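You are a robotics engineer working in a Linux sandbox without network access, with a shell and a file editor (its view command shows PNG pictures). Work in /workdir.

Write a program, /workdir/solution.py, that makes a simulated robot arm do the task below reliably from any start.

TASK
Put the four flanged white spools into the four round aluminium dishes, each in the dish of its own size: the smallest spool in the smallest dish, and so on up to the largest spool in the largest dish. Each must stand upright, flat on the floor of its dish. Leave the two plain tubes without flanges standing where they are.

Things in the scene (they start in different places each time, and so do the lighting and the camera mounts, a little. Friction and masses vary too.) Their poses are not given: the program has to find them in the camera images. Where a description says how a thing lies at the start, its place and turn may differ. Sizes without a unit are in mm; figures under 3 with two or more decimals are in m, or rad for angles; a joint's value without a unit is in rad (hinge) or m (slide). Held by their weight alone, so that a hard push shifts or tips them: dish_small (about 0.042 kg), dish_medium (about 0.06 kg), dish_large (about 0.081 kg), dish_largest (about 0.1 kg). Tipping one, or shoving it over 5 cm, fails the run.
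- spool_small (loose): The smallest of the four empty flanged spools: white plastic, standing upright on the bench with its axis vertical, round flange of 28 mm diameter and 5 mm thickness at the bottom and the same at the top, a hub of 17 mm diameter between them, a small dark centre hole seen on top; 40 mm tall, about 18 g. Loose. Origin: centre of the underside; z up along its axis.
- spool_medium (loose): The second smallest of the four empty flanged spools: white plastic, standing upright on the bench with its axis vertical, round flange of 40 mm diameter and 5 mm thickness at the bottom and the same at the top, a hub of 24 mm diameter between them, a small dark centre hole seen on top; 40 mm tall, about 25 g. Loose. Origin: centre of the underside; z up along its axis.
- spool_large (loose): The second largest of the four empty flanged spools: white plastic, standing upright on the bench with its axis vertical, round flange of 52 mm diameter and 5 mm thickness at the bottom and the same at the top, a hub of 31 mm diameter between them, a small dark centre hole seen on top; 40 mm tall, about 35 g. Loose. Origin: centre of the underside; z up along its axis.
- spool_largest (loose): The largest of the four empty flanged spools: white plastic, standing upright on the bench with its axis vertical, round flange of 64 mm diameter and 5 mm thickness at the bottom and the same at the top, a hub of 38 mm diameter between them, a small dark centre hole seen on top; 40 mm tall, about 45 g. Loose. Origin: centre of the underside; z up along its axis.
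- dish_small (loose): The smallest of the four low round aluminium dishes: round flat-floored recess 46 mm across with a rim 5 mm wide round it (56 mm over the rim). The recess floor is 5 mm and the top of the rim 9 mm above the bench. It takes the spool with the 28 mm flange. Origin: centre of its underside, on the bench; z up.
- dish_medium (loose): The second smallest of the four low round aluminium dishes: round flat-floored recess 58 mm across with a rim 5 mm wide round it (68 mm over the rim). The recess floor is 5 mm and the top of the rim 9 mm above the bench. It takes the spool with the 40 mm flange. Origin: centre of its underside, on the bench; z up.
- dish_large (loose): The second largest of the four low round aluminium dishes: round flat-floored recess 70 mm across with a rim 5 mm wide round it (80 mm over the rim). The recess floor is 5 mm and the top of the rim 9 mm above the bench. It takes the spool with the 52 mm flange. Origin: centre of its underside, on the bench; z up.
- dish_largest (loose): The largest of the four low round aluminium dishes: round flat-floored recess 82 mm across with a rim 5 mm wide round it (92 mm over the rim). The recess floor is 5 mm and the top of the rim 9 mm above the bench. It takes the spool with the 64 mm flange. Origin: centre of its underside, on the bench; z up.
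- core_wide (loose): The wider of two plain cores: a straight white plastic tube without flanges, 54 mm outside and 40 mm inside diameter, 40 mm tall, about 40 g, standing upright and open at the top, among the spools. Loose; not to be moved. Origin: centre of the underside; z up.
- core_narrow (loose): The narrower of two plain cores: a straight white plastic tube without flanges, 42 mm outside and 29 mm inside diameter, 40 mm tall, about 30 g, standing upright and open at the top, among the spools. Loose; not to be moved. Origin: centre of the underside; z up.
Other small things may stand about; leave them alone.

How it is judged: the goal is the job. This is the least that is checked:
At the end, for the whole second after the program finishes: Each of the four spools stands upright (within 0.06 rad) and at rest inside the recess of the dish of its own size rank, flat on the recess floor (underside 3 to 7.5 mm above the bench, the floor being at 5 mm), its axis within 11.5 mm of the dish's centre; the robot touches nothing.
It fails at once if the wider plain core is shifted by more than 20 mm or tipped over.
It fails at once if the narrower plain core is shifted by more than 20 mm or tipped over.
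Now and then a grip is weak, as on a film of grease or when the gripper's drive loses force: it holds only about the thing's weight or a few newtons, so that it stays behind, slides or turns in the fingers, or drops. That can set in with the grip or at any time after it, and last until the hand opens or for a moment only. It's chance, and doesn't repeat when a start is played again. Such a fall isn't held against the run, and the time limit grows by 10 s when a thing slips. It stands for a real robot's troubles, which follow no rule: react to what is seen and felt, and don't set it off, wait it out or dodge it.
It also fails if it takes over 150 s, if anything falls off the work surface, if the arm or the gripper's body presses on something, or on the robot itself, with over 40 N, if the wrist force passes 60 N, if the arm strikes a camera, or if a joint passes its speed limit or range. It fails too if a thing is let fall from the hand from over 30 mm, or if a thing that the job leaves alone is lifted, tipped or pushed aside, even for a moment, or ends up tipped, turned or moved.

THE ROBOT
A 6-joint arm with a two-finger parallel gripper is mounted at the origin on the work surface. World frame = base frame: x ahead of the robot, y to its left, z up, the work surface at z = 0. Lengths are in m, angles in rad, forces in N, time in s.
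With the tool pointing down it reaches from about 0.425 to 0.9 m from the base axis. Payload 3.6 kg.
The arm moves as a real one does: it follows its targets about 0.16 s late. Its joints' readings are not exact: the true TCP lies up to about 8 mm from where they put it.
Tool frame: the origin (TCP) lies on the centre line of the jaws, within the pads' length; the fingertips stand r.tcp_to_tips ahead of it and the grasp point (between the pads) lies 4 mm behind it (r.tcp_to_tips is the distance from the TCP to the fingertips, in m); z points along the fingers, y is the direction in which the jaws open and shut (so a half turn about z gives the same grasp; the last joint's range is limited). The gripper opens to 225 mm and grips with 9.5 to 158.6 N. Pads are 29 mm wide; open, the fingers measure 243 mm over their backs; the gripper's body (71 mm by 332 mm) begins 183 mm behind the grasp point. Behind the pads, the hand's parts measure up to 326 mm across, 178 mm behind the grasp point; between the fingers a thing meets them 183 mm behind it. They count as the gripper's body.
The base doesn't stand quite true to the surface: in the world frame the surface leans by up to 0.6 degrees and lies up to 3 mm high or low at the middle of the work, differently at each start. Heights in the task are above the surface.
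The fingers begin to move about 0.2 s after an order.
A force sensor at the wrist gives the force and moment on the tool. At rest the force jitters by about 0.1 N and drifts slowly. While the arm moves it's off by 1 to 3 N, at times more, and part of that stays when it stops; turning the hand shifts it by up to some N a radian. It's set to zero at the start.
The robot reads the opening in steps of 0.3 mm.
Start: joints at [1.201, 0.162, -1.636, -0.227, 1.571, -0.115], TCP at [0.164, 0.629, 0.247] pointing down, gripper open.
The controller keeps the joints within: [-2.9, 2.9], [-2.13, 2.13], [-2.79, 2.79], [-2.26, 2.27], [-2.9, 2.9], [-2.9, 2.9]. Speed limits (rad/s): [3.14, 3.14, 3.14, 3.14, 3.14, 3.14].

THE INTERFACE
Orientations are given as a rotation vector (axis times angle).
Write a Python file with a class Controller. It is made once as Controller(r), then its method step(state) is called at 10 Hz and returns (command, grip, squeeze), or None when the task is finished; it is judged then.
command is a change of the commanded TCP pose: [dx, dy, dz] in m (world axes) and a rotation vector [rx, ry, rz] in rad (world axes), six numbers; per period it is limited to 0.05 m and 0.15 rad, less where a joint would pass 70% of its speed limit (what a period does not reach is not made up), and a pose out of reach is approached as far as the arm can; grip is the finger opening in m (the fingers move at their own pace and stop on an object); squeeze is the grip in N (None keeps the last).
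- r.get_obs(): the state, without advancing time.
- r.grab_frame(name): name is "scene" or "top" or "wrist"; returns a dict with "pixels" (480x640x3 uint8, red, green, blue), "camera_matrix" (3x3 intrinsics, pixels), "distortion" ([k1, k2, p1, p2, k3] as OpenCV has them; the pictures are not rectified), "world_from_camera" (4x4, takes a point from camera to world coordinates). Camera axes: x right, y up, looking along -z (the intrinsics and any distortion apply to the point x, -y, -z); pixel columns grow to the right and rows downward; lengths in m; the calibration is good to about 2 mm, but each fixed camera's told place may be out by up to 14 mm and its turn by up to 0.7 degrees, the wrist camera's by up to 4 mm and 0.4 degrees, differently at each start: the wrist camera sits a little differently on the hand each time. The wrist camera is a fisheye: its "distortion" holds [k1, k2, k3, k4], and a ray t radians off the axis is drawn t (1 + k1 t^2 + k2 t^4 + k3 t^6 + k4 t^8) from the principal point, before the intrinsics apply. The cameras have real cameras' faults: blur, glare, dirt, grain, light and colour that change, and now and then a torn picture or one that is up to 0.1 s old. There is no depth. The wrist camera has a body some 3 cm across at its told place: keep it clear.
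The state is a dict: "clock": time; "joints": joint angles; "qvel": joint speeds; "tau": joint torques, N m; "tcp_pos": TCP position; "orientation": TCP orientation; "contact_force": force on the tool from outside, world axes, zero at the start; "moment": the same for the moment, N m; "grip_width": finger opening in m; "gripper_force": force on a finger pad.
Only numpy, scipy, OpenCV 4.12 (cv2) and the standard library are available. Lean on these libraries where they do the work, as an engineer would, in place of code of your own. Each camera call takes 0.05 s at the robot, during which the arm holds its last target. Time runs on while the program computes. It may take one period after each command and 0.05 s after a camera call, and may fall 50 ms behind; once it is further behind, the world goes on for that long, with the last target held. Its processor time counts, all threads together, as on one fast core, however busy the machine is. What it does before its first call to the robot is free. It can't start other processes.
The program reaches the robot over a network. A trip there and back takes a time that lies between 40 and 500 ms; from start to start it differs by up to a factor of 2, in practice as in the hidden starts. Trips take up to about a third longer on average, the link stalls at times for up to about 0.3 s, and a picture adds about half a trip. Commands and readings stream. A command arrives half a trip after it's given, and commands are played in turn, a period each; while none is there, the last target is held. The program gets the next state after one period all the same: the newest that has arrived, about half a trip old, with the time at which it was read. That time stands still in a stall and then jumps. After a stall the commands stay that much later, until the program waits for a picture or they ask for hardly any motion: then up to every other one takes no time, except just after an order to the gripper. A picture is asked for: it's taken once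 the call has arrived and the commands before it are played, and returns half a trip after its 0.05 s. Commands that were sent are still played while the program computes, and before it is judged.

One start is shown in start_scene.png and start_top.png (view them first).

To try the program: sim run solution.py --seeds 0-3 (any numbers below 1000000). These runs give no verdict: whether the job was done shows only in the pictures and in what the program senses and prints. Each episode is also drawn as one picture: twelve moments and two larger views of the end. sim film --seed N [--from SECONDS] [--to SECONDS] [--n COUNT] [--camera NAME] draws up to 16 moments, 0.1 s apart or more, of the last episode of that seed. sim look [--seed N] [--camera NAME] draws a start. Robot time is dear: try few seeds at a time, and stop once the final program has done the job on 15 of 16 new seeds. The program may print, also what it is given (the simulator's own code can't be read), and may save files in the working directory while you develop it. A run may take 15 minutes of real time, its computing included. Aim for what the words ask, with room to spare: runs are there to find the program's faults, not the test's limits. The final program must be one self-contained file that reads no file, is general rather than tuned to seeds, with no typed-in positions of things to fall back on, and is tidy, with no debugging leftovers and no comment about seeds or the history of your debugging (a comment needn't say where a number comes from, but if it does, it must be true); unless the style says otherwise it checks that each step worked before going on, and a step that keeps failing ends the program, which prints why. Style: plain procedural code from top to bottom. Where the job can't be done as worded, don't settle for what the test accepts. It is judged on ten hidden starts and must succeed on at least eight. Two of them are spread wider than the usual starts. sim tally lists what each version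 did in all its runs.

```bash
cd /workdir; ls -la; sim --help; nproc; python3 -c "import cv2,scipy;print(cv2.__version__,scipy.__version__)"
```

View /workdir/start_scene.png

View /workdir/start_top.png

```text
total 752
drwxr-xr-x  3 agent agent   4096 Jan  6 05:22 .
drwxr-xr-x 23 root  root    4096 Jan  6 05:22 ..
drwxr-xr-x  2 agent agent   4096 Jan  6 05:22 pics
-rw-r--r--  1 agent agent 452037 Jan  1  1970 start_scene.png
-rw-r--r--  1 agent agent 301835 Jan  1  1970 start_top.png
usage: sim [-h] {run,look,film,tally} ...

positional arguments:
  {run,look,film,tally}

options:
  -h, --help            show this help message and exit
4
4.12.0 1.16.1
```

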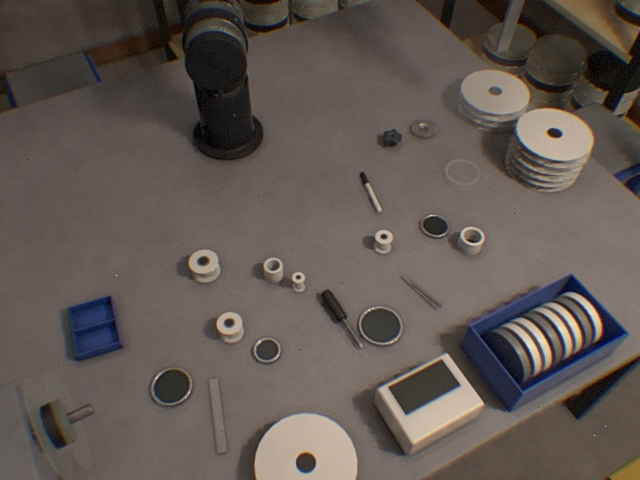

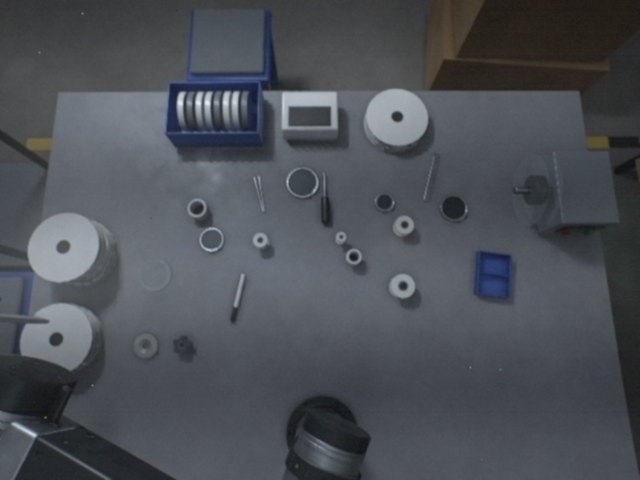

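```bash
cd /workdir; for c in run look film tally; do sim $c --help; done; ls pics; for s in 1 2 3; do sim look --seed $s --camera top; done; sim look --seed 1 --camera wrist; python3 -c "import matplotlib"
```

```text
usage: sim run [-h] [--seeds SEEDS] [--film] program

positional arguments:
  program

options:
  -h, --help     show this help message and exit
  --seeds SEEDS
  --film
usage: sim look [-h] [--seed SEED] [--camera CAMERA]

options:
  -h, --help       show this help message and exit
  --seed SEED
  --camera CAMERA
usage: sim film [-h] [--seed SEED] [--from START] [--to STOP] [--n N]
                [--camera CAMERA]

options:
  -h, --help       show this help message and exit
  --seed SEED
  --from START
  --to STOP
  --n N
  --camera CAMERA
usage: sim tally [-h] [program]

positional arguments:
  program

options:
  -h, --help  show this help message and exit
picture: /workdir/pics/look_1.png
picture: /workdir/pics/look_2.png
picture: /workdir/pics/look_3.png
picture: /workdir/pics/look_4.png
Traceback (most recent call last):
  File "<string>", line 1, in <module>
    import matplotlib
ModuleNotFoundError: No module named 'matplotlib'
```

View /workdir/pics/look_1.png

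View /workdir/pics/look_2.png

View /workdir/pics/look_3.png

View /workdir/pics/look_4.png

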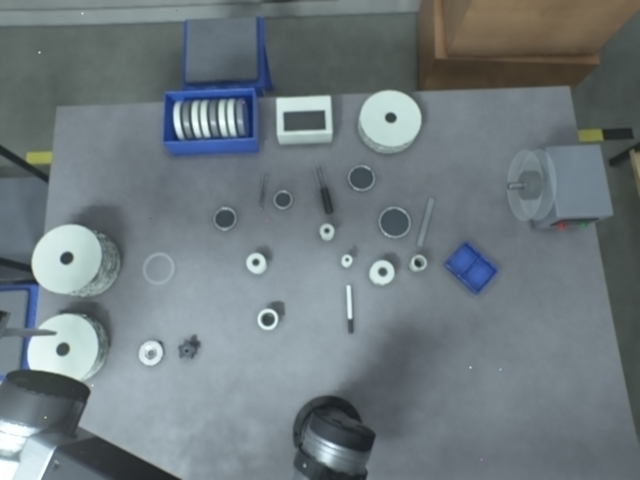

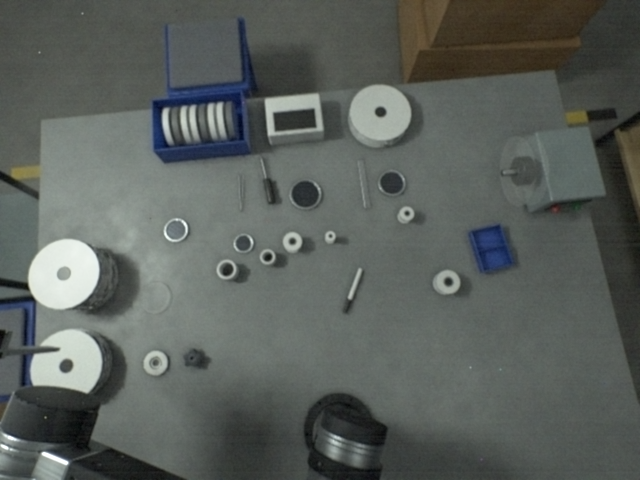

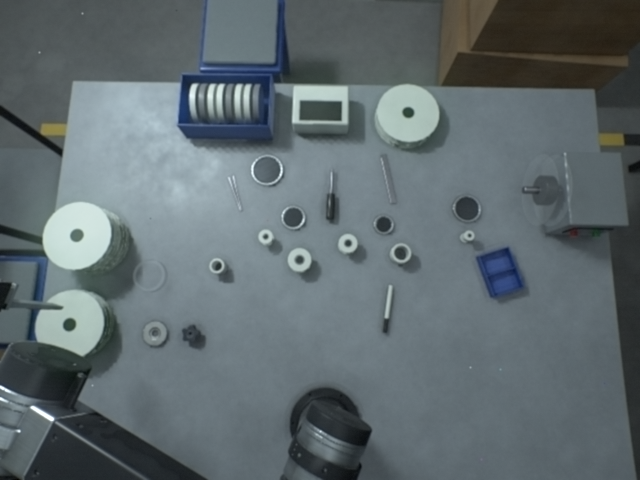

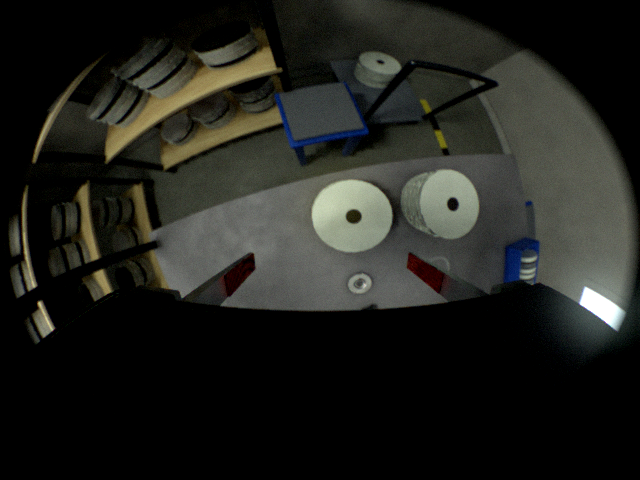

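```bash
cd /workdir; mkdir -p d; cat > probe.py <<'E'
import numpy as np, pickle, time
from scipy.spatial.transform import Rotation as R
class Controller:
    def __init__(s,r):
        s.r=r; s.g=s.run()
        print([a for a in dir(r) if not a.startswith('_')], r.tcp_to_tips)
    def step(s,st):
        s.st=st
        return next(s.g,None)
    def run(s):
        np.set_printoptions(precision=4,suppress=True)
        print(s.st)
        out={}
        for n in ['top','scene','wrist']:
            f=s.r.grab_frame(n); out[n]=f
            print(n,{k:v for k,v in f.items() if k!='pixels'}, s.r.get_obs()['clock'])
        print(R.from_rotvec(s.st['orientation']).as_matrix())
        T=np.eye(4);T[:3,:3]=R.from_rotvec(s.st['orientation']).as_matrix();T[:3,3]=s.st['tcp_pos']
        print(np.linalg.inv(T)@out['wrist']['world_from_camera'])
        out['st']=s.st
        pickle.dump(out,open('d/p0.pkl','wb'))
        yield np.zeros(6),0.225,None
E
sim run probe.py --seeds 1
```

```text
seed 1: ran (2.27 s)
  peaks (forces smoothed over 0.04 s; joint_speed as a share of its limit): {'wrist_N': 0.25, 'joint_speed': 0.0}
  printed:
    ['Unreachable', 'get_obs', 'grab_frame', 'tcp_to_tips'] 0.008
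    {'clock': 0.0, 'joints': array([ 1.2007,  0.1618, -1.6363, -0.2264,  1.5708, -0.1153]), 'qvel': array([-0.0004,  0.0004, -0.0017, -0.0004,  0.0018,  0.0019]), 'tau': array([ -0.3828, -59.5655,  40.8878, -11.1536,  -0.0139,   0.0546]), 'tcp_pos': array([0.1637, 0.6288, 0.246 ]), 'orientation': array([ 2.4853,  1.9209, -0.0013]), 'contact_force': array([0., 0., 0.]), 'moment': array([0.0121, 0.0081, 0.0046]), 'gripper_force': 0.0, 'grip_width': 0.22479600000000002}
    top {'camera_matrix': array([[422.92,   0.  , 319.5 ],
           [  0.  , 422.92, 239.5 ],
           [  0.  ,   0.  ,   1.  ]]), 'distortion': array([-0.05,  0.06,  0.  ,  0.  ,  0.  ]), 'world_from_camera': array([[-0.041 ,  0.9793, -0.198 ,  0.2641],
           [-0.9991, -0.0426, -0.0042,  0.0118],
           [-0.0125,  0.1976,  0.9802,  1.1749],
           [ 0.    ,  0.    ,  0.    ,  1.    ]])} 0.2
    scene {'camera_matrix': array([[591.8667,   0.    , 314.0333],
           [  0.    , 591.8667, 263.1   ],
           [  0.    ,   0.    ,   1.    ]]), 'distortion': array([0.0107, 0.    , 0.    , 0.    , 0.    ]), 'world_from_camera': array([[ 0.5208, -0.6945,  0.4963,  1.129 ],
           [ 0.8536,  0.4214, -0.3062, -0.3741],
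           [ 0.0035,  0.5831,  0.8124,  1.0576],
           [ 0.    ,  0.    ,  0.    ,  1.    ]])} 0.4333
    wrist {'camera_matrix': array([[217.0933,   0.    , 319.8133],
           [  0.    , 193.2133, 244.66  ],
           [  0.    ,   0.    ,   1.    ]]), 'distortion': array([-0.0148, -0.0311,  0.0097, -0.001 ]), 'world_from_camera': array([[ 0.9678,  0.2457,  0.055 ,  0.1661],
           [-0.2518,  0.9445,  0.2108,  0.7199],
           [-0.0001, -0.2179,  0.976 ,  0.533 ],
           [ 0.    ,  0.    ,  0.    ,  1.    ]])} 0.675
    [[ 0.252   0.9677 -0.0003]
     [ 0.9677 -0.252  -0.0009]
     [-0.0009 -0.0001 -1.    ]]
    [[ 0.0003  0.9762  0.217   0.0886]
     [ 1.     -0.0003 -0.     -0.0207]
     [ 0.      0.217  -0.9762 -0.2871]
     [ 0.      0.      0.      1.    ]]
seed 1 drawn, picture: /workdir/pics/film_1_1.png
1 run
```

```bash
cd /workdir; cat > probe.py <<'E'
import numpy as np, pickle, time, os
from scipy.spatial.transform import Rotation as R
np.set_printoptions(precision=4,suppress=True,linewidth=150)
def down(yaw): return R.from_euler('z',yaw)*R.from_euler('x',np.pi)
class Controller:
    def __init__(s,r):
        s.r=r; s.g=s.run(); s.out=[]; s.grip=0.225; s.log=[]
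    def step(s,st):
        s.st=st; s.log.append(st)
        return next(s.g,None)
    def move(s,p,yaw,v=0.35):
        p=np.array(p); d=p-s.p; w=(down(yaw)*s.R.inv()).as_rotvec()
        n=int(max(np.linalg.norm(d)/v,np.linalg.norm(w)/0.9)*15)+2
        u=np.linspace(0,1,n+1); u=np.diff(u*u*(3-2*u))
        for k in u: yield np.r_[d*k,w*k],s.grip,None
        s.p=p; s.R=down(yaw)
        t=s.st['clock']
        for i in range(10): yield np.zeros(6),s.grip,None
        print('at',p,yaw,'err',(s.st['tcp_pos']-p)*1e3,(R.from_rotvec(s.st['orientation'])*s.R.inv()).as_rotvec(),s.st['joints'],s.st['contact_force'])
    def pic(s,n):
        t=s.r.get_obs()['clock']
        f=s.r.grab_frame(n); st=s.r.get_obs(); s.out.append((n,f,st))
        if n=='wrist':
            T=np.eye(4);T[:3,:3]=R.from_rotvec(st['orientation']).as_matrix();T[:3,3]=st['tcp_pos']
            X=np.linalg.inv(T)@f['world_from_camera']
            print(' he',X[:3,3],R.from_matrix(X[:3,:3]).as_rotvec(),t,st['clock'])
    def run(s):
        s.p=s.st['tcp_pos'].copy(); s.R=R.from_rotvec(s.st['orientation'])
        s.pic('top'); s.pic('scene'); s.pic('wrist')
        yield from s.move([0.5,0.25,0.2],0.3); s.pic('wrist')
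        yield from s.move([0.52,0.2,0.09],0.0); s.pic('wrist')
        s.grip=0.08
        yield from s.move([0.52,0.0,0.09],0.0); s.pic('wrist'); s.pic('scene')
        yield from s.move([0.52,-0.2,0.09],0.0); s.pic('wrist')
        yield from s.move([0.55,-0.1,0.09],1.4); s.pic('wrist');s.pic('scene')
        s.grip=0.03
        yield from s.move([0.55,-0.1,0.09],0); s.pic('wrist')
        s.grip=0.0
        yield from s.move([0.55,-0.1,0.09],-1.6); s.pic('wrist')
        yield from s.move([0.4,0.0,0.09],0); s.pic('wrist')
        k=0
        while os.path.exists(f'd/q{k}.pkl'):k+=1
        pickle.dump((s.out,s.log),open(f'd/q{k}.pkl','wb'))
E
sim run probe.py --seeds 1-2
```

```text
seed 1: ran (28.71 s)
  peaks (forces smoothed over 0.04 s; joint_speed as a share of its limit): {'wrist_N': 4.66, 'joint_speed': 0.27}
  printed:
     he [ 0.0886 -0.0207 -0.2871] [2.1061 2.1055 0.2313] 0.4333 0.675
    at [0.5  0.25 0.2 ] 0.3 err [0.0643 0.3591 0.5023] [ 0.0003 -0.0009  0.0001] [ 0.33   -0.015  -1.9702 -0.3854  1.5708  0.03  ] [-0.5876  0.1581  0.1772]
     he [ 0.0886 -0.0207 -0.2871] [2.1062 2.1055 0.2312] 4.0167 4.325
    at [0.52 0.2  0.09] 0.0 err [0.1941 0.5278 0.6684] [ 0.0003 -0.0012  0.0001] [ 0.2334  0.1383 -2.1833 -0.7521  1.5708  0.2332] [-0.8931 -0.0746  0.4019]
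     he [ 0.0886 -0.0207 -0.2871] [2.1062 2.1055 0.2312] 6.0333 6.3083
    at [0.52 0.   0.09] 0.0 err [0.0244 0.0262 0.4989] [-0.0012 -0.0008  0.0002] [-0.1435  0.0578 -2.2778 -0.7657  1.5697 -0.1437] [-0.5778  0.195   0.3787]
     he [ 0.0886 -0.021  -0.2871] [2.1066 2.1051 0.2312] 8.325 8.6417
    at [ 0.52 -0.2   0.09] 0.0 err [0.0824 0.2535 0.5115] [-0.0003 -0.001   0.0001] [-0.5015  0.1378 -2.1842 -0.7523  1.571  -0.5016] [-0.5606  0.17    0.4055]
     he [ 0.0885 -0.0207 -0.287 ] [2.1056 2.1051 0.2309] 10.9 11.2167
    at [ 0.55 -0.1   0.09] 1.4 err [0.1168 0.2378 0.5419] [ 0.0009 -0.0003  0.    ] [-0.3142  0.1421 -2.1779 -0.7492  1.5717 -1.7142] [ 0.0028 -0.0059  0.2849]
     he [ 0.0886 -0.0207 -0.2871] [2.1061 2.1055 0.2312] 14.7167 15.0333
    at [ 0.55 -0.1   0.09] 0 err [0.4527 0.8025 0.6648] [ 0.0013 -0.001   0.0002] [-0.3135  0.1421 -2.1779 -0.7498  1.5723 -0.3137] [-0.8637 -0.1083  0.7695]
     he [ 0.0886 -0.0208 -0.2871] [2.1065 2.1057 0.2318] 18.775 19.1
    at [ 0.55 -0.1   0.09] -1.6 err [0.7708 0.1458 1.023 ] [-0.0016 -0.0016  0.0001] [-0.3127  0.1421 -2.1779 -0.7513  1.5698  1.2873] [-0.7887  0.9951  0.3494]
     he [ 0.0886 -0.0208 -0.2872] [2.1066 2.1058 0.2317] 22.9083 23.2083
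    at [0.4  0.   0.09] 0 err [ 0.0487 -0.134   0.5318] [-0.0012 -0.0008 -0.    ] [-0.1874 -0.2567 -2.5397 -0.7133  1.5698 -0.1874] [-0.6093  0.0485  0.2971]
     he [ 0.0886 -0.0207 -0.2871] [2.106  2.1055 0.231 ] 27.0083 27.325
seed 2: ran (29.22 s)
  peaks (forces smoothed over 0.04 s; joint_speed as a share of its limit): {'wrist_N': 4.68, 'joint_speed': 0.27}
  printed:
     he [ 0.0886 -0.0207 -0.2871] [2.1062 2.1055 0.2312] 0.5583 0.85
    at [0.5  0.25 0.2 ] 0.3 err [0.0525 0.3397 0.4824] [ 0.0003 -0.0009  0.0001] [ 0.33   -0.015  -1.9703 -0.3854  1.5708  0.0299] [-0.3595 -0.1258  0.5478]
     he [ 0.0886 -0.0207 -0.2871] [2.1061 2.1055 0.2312] 4.1583 4.475
    at [0.52 0.2  0.09] 0.0 err [0.2517 0.4996 0.7273] [ 0.0003 -0.0014  0.0001] [ 0.2333  0.1382 -2.1833 -0.7521  1.5708  0.2332] [-0.3693 -0.053   0.3525]
     he [ 0.0886 -0.0207 -0.2871] [2.1062 2.1056 0.2312] 6.1833 6.525
    at [0.52 0.   0.09] 0.0 err [0.026  0.0534 0.4853] [-0.0008 -0.0008 -0.    ] [-0.1437  0.0578 -2.2778 -0.7657  1.5701 -0.1437] [-0.1848 -0.0655  0.3007]
     he [ 0.0886 -0.0207 -0.2871] [2.1061 2.1055 0.2312] 8.5417 8.8333
    at [ 0.52 -0.2   0.09] 0.0 err [0.1147 0.254  0.5478] [-0.0004 -0.001   0.0002] [-0.5014  0.1378 -2.1843 -0.7524  1.5709 -0.5016] [-0.2626 -0.1841  0.3035]
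     he [ 0.0886 -0.0207 -0.2871] [2.1061 2.1055 0.2312] 11.1667 11.5917
    at [ 0.55 -0.1   0.09] 1.4 err [0.1003 0.2165 0.5315] [ 0.0008 -0.0002  0.0001] [-0.3142  0.1421 -2.1779 -0.7492  1.5716 -1.7143] [-0.1086 -0.0854  0.2161]
     he [ 0.0886 -0.0207 -0.2871] [2.1062 2.1055 0.2313] 15.0833 15.4333
    at [ 0.55 -0.1   0.09] 0 err [0.2569 0.8744 0.5295] [ 0.0015 -0.0005  0.0003] [-0.3135  0.1422 -2.1779 -0.7492  1.5724 -0.3137] [-0.1722 -0.2204  0.2292]
     he [ 0.0885 -0.0208 -0.287 ] [2.1063 2.1056 0.2318] 19.2333 19.55
    at [ 0.55 -0.1   0.09] -1.6 err [0.7879 0.1423 1.0313] [-0.0016 -0.0017  0.0001] [-0.3127  0.1422 -2.1779 -0.7513  1.5698  1.2872] [-0.3879  0.1425  0.5516]
     he [ 0.0886 -0.0208 -0.2872] [2.1065 2.1058 0.2316] 23.3333 23.6833
    at [0.4  0.   0.09] 0 err [ 0.0412 -0.1351  0.5199] [-0.0012 -0.0008 -0.    ] [-0.1874 -0.2566 -2.5397 -0.7133  1.5698 -0.1874] [-0.0913 -0.2437  0.3032]
     he [ 0.0886 -0.0207 -0.2871] [2.1062 2.1055 0.2312] 27.4917 27.85
seed 1 drawn, picture: /workdir/pics/film_3_1.png
seed 2 drawn, picture: /workdir/pics/film_3_2.png
2 run
```

```bash
cd /workdir; ls d; cat > mont.py <<'E'
import pickle,sys,cv2,numpy as np
out,log=pickle.load(open(sys.argv[1],'rb'))
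ims=[f['pixels'][:330,:,::-1] for n,f,st in out if n=='wrist'][1:]
cv2.imwrite('m.png',np.vstack([np.hstack(ims[i:i+2]) for i in range(0,8,2)]))
ims=[f['pixels'][:,:,::-1] for n,f,st in out if n=='scene'][1:]
cv2.imwrite('m2.png',np.hstack(ims))
E
python3 mont.py d/q0.pkl
```

View /workdir/m.png

View /workdir/pics/film_3_1.png

```text
p0.pkl
q0.pkl
q1.pkl
```

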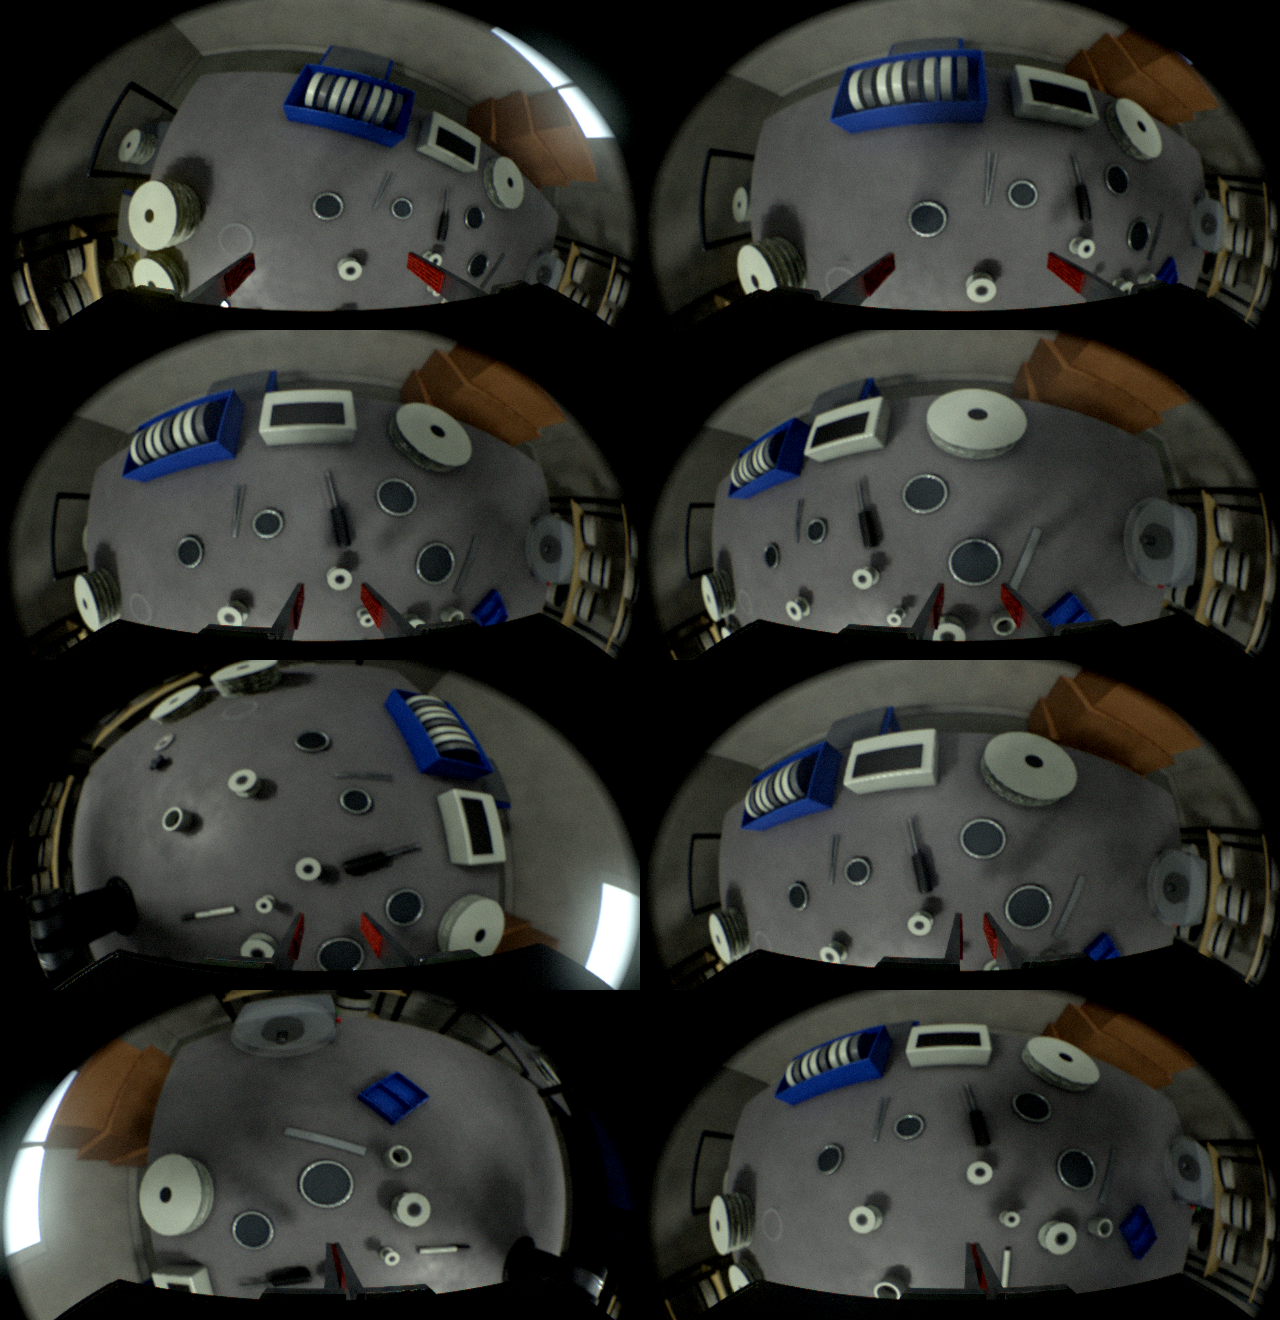

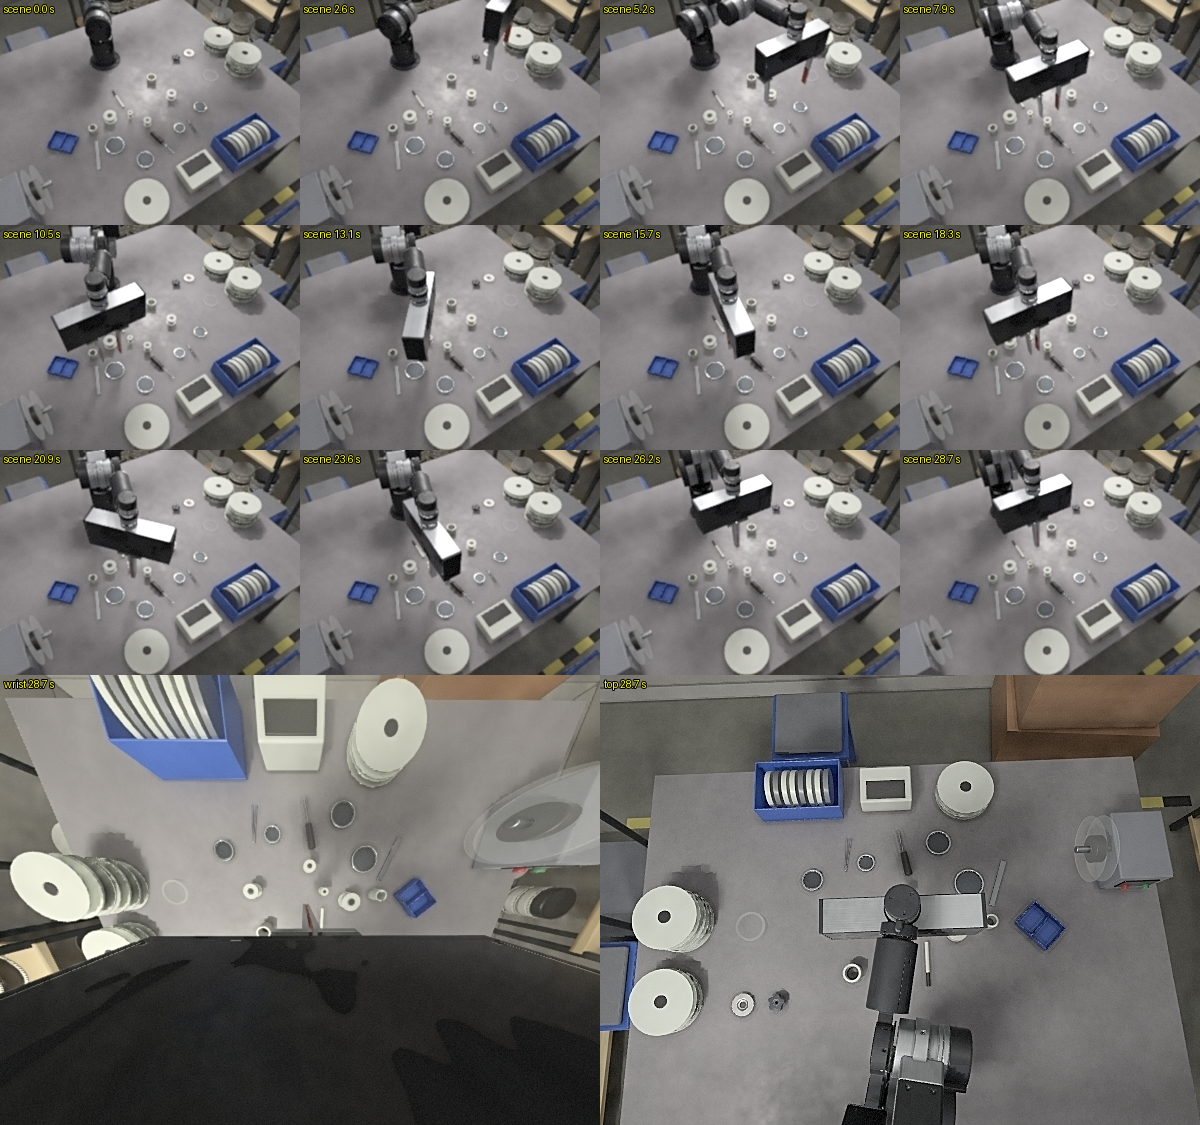

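```bash
cd /workdir; cat > rect.py <<'E'
import pickle,sys,cv2,numpy as np
def project(f,P):
    T=f['world_from_camera']; c=(P-T[:3,3])@T[:3,:3]*[1,-1,-1]
    K=f['camera_matrix'];d=f['distortion']
    r=np.hypot(c[...,0],c[...,1])+1e-12
    if len(d)==4:
        t=np.arctan2(r,c[...,2]);t2=t*t
        s=t*(1+t2*(d[0]+t2*(d[1]+t2*(d[2]+t2*d[3]))))/r
    else:
        t2=(r/c[...,2])**2; s=(1+t2*(d[0]+t2*(d[1]+t2*d[4])))/c[...,2]
    return np.stack([K[0,0]*s*c[...,0]+K[0,2],K[1,1]*s*c[...,1]+K[1,2]],-1)
def rect(f,z,x0=0.3,x1=0.85,y0=-0.5,y1=0.5,res=0.001):
    X,Y=np.meshgrid(np.arange(x1,x0,-res),np.arange(y1,y0,-res),indexing='ij')
    m=project(f,np.stack([X,Y,0*X+z],-1)).astype('f4')
    return cv2.remap(f['pixels'][...,::-1],m,None,cv2.INTER_CUBIC)
if __name__=='__main__':
    out,log=pickle.load(open(sys.argv[1],'rb'))
    ims=[rect(out[i][1],0.04) for i in (0,1,5,8,10,12)]
    cv2.imwrite('m.png',np.vstack([np.hstack(ims[i:i+2]) for i in range(0,6,2)]))
E
python3 rect.py d/q1.pkl
```

View /workdir/m.png

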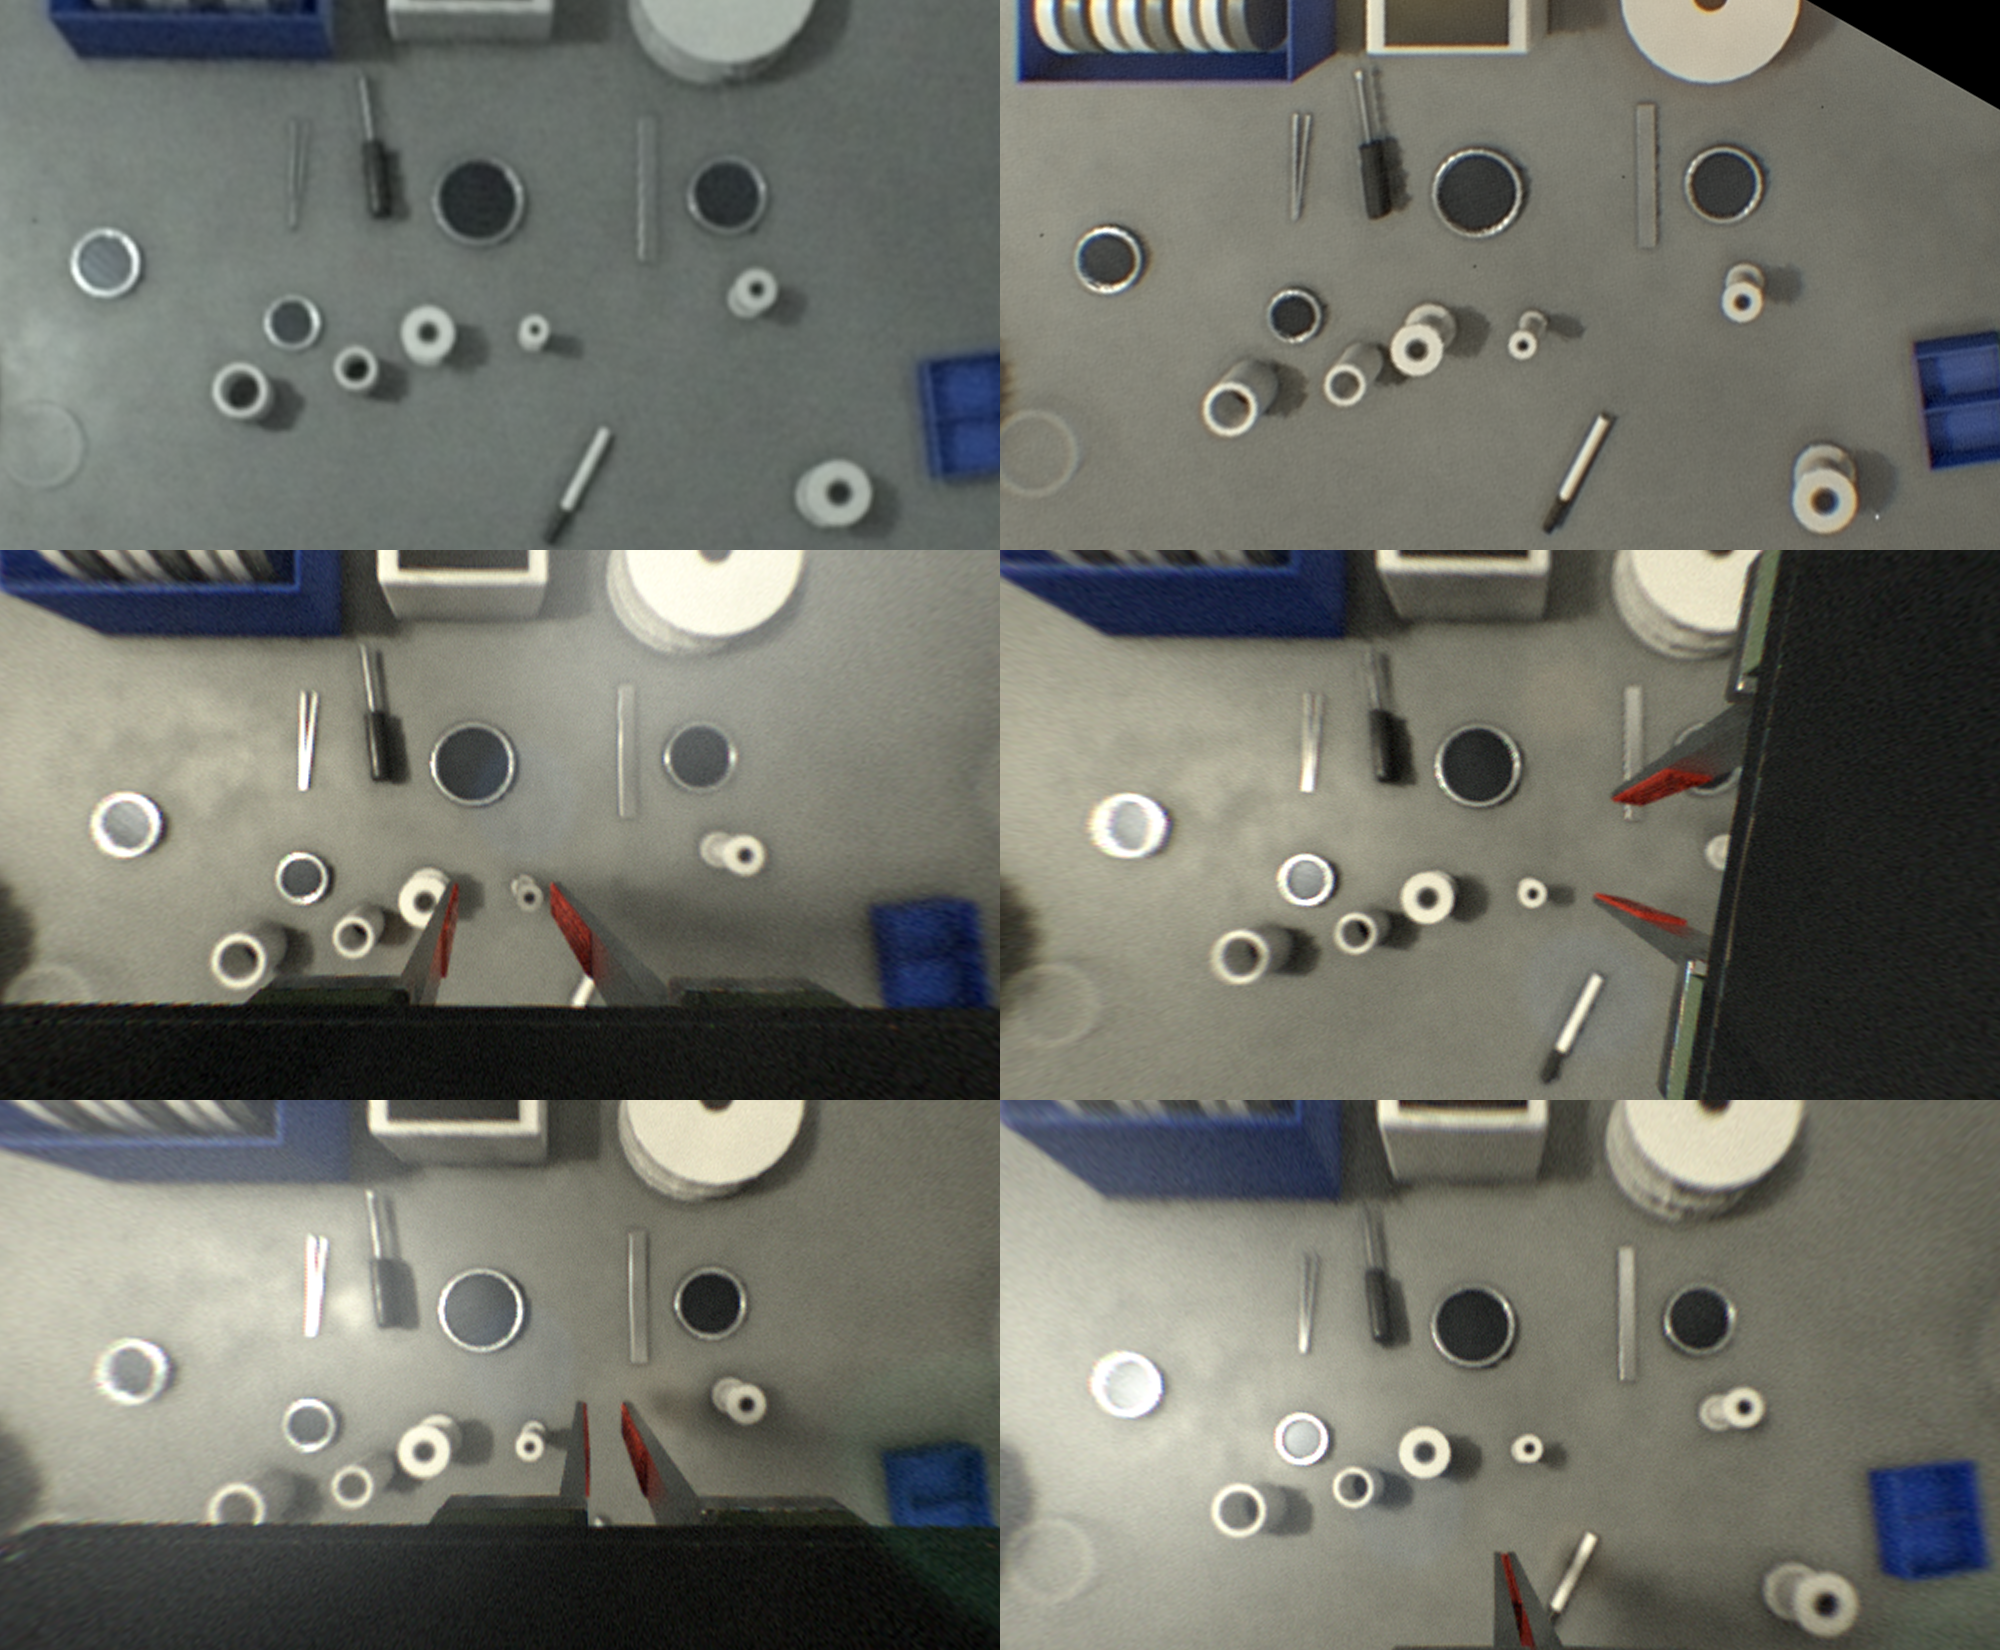

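```bash
cd /workdir; cat > t.py <<'E'
import pickle,cv2,numpy as np
out,log=pickle.load(open('d/q1.pkl','rb'))
ims=[cv2.resize(out[i][1]['pixels'][...,::-1],None,fx=1.5,fy=1.5,interpolation=cv2.INTER_CUBIC) for i in (0,1,7,11)]
cv2.imwrite('m.png',np.vstack([np.hstack(ims[i:i+2]) for i in range(0,4,2)]))
print([o[0] for o in out])
for s in log[:45]: print(round(s['clock'],2),s['tcp_pos'].round(4),np.abs(s['qvel']).max().round(3),s['contact_force'].round(1))
print([(round(s['clock'],1),round(s['grip_width'],3)) for s in log[50:75]])
E
python3 t.py
```

View /workdir/m.png

```text
['top', 'scene', 'wrist', 'wrist', 'wrist', 'wrist', 'scene', 'wrist', 'wrist', 'scene', 'wrist', 'wrist', 'wrist']
0.0 [0.1637 0.6288 0.246 ] 0.002 [0. 0. 0.]
0.91 [0.1637 0.6288 0.246 ] 0.002 [0.  0.1 0.2]
1.05 [0.1637 0.6288 0.246 ] 0.002 [ 0.1 -0.   0.2]
1.16 [0.1637 0.6288 0.246 ] 0.002 [ 0.  -0.   0.3]
1.23 [0.1639 0.6287 0.2461] 0.025 [-1.5  1.3 -0.1]
1.34 [0.1676 0.6238 0.2457] 0.149 [-1.4  0.7 -0.6]
1.45 [0.1756 0.6152 0.2447] 0.224 [-1.1  1.2 -0.2]
1.52 [0.1832 0.607  0.2438] 0.265 [-0.6  1.2 -0.4]
1.64 [0.1979 0.5908 0.242 ] 0.312 [-0.3  0.6 -0. ]
1.75 [0.2142 0.5727 0.2399] 0.372 [-0.7  0.1  0.1]
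1.86 [0.2327 0.5521 0.2375] 0.432 [-0.6  0.2 -0.1]
1.96 [0.2514 0.5312 0.2349] 0.482 [-1.1  0.4  0.5]
2.06 [0.2713 0.5088 0.2322] 0.526 [ 0.1 -0.5 -0.4]
2.16 [0.2922 0.4854 0.2294] 0.561 [-0.2  0.4  0.4]
2.23 [0.3082 0.4673 0.2272] 0.58 [-0.6  0.6 -0.2]
2.36 [0.3354 0.4367 0.2234] 0.601 [-0.3  0.4  0.2]
2.42 [0.3498 0.4204 0.2214] 0.602 [-0.5  0.8  0.7]
2.54 [0.3748 0.3922 0.2179] 0.59 [ 0.1 -0.5  0.7]
2.65 [0.3971 0.3668 0.2148] 0.565 [ 0.7  0.3 -1. ]
2.74 [0.4152 0.3464 0.2134] 0.532 [ 0.7  0.1 -1.3]
2.85 [0.4355 0.3241 0.2133] 0.48 [-0.3 -0.3  0.9]
2.95 [0.452  0.3051 0.2114] 0.425 [ 0.4 -1.2  1. ]
3.05 [0.4654 0.2879 0.208 ] 0.359 [ 0.8 -1.7  0.6]
3.16 [0.4766 0.2721 0.2039] 0.282 [ 0.7 -1.5  1.4]
3.23 [0.4834 0.2636 0.2016] 0.223 [ 0.5 -2.6 -0.9]
3.31 [0.49   0.2575 0.2009] 0.167 [ 1.2 -2.   0.3]
3.45 [0.4973 0.2515 0.2004] 0.05 [ 0.3 -0.9  0.2]
3.56 [0.499  0.2504 0.2003] 0.014 [ 0.1 -0.5  0.1]
3.66 [0.4996 0.2504 0.2004] 0.008 [-0.1 -0.2  0.3]
3.74 [0.4998 0.2504 0.2004] 0.004 [-0.  -0.3  0.3]
3.84 [0.4999 0.2504 0.2004] 0.003 [-0.3 -0.1  0.4]
3.92 [0.5    0.2504 0.2004] 0.002 [-0.2 -0.1  0.5]
4.06 [0.5    0.2504 0.2005] 0.002 [-0.1 -0.2  0.4]
4.16 [0.5001 0.2503 0.2005] 0.001 [-0.4 -0.1  0.5]
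4.55 [0.5001 0.2503 0.2005] 0.002 [-0.  -0.3  0.4]
4.68 [0.5001 0.2503 0.2005] 0.002 [-0.2 -0.3  0.3]
4.73 [0.5001 0.2503 0.2005] 0.011 [-0.6 -0.3  0.1]
4.73 [0.5001 0.2503 0.2005] 0.011 [-0.6 -0.3  0.1]
4.97 [0.5069 0.2445 0.1891] 0.231 [ 0.  -1.5 -2.6]
5.07 [0.5065 0.2417 0.1824] 0.241 [-1.6  1.   2.3]
5.17 [0.5095 0.2356 0.1687] 0.582 [-0.8  0.6  2.2]
5.28 [0.5131 0.2264 0.1481] 0.709 [0.1 0.1 0.8]
5.38 [0.5167 0.2165 0.1263] 0.676 [-0.2  0.  -1.6]
5.44 [0.5187 0.2107 0.1135] 0.591 [-0.  -0.8 -1.4]
5.57 [0.5209 0.2034 0.0977] 0.265 [ 0.  -0.9 -2.1]
[(6.2, 0.225), (6.6, 0.225), (6.8, 0.225), (6.8, 0.225), (6.9, 0.225), (7.0, 0.216), (7.1, 0.204), (7.2, 0.187), (7.3, 0.173), (7.4, 0.167), (7.5, 0.146), (7.7, 0.133), (7.7, 0.12), (7.8, 0.113), (7.9, 0.096), (8.0, 0.082), (8.1, 0.08), (8.2, 0.08), (8.3, 0.08), (8.4, 0.08), (8.5, 0.08), (9.3, 0.08), (9.4, 0.08), (9.5, 0.08), (9.6, 0.08)]
```

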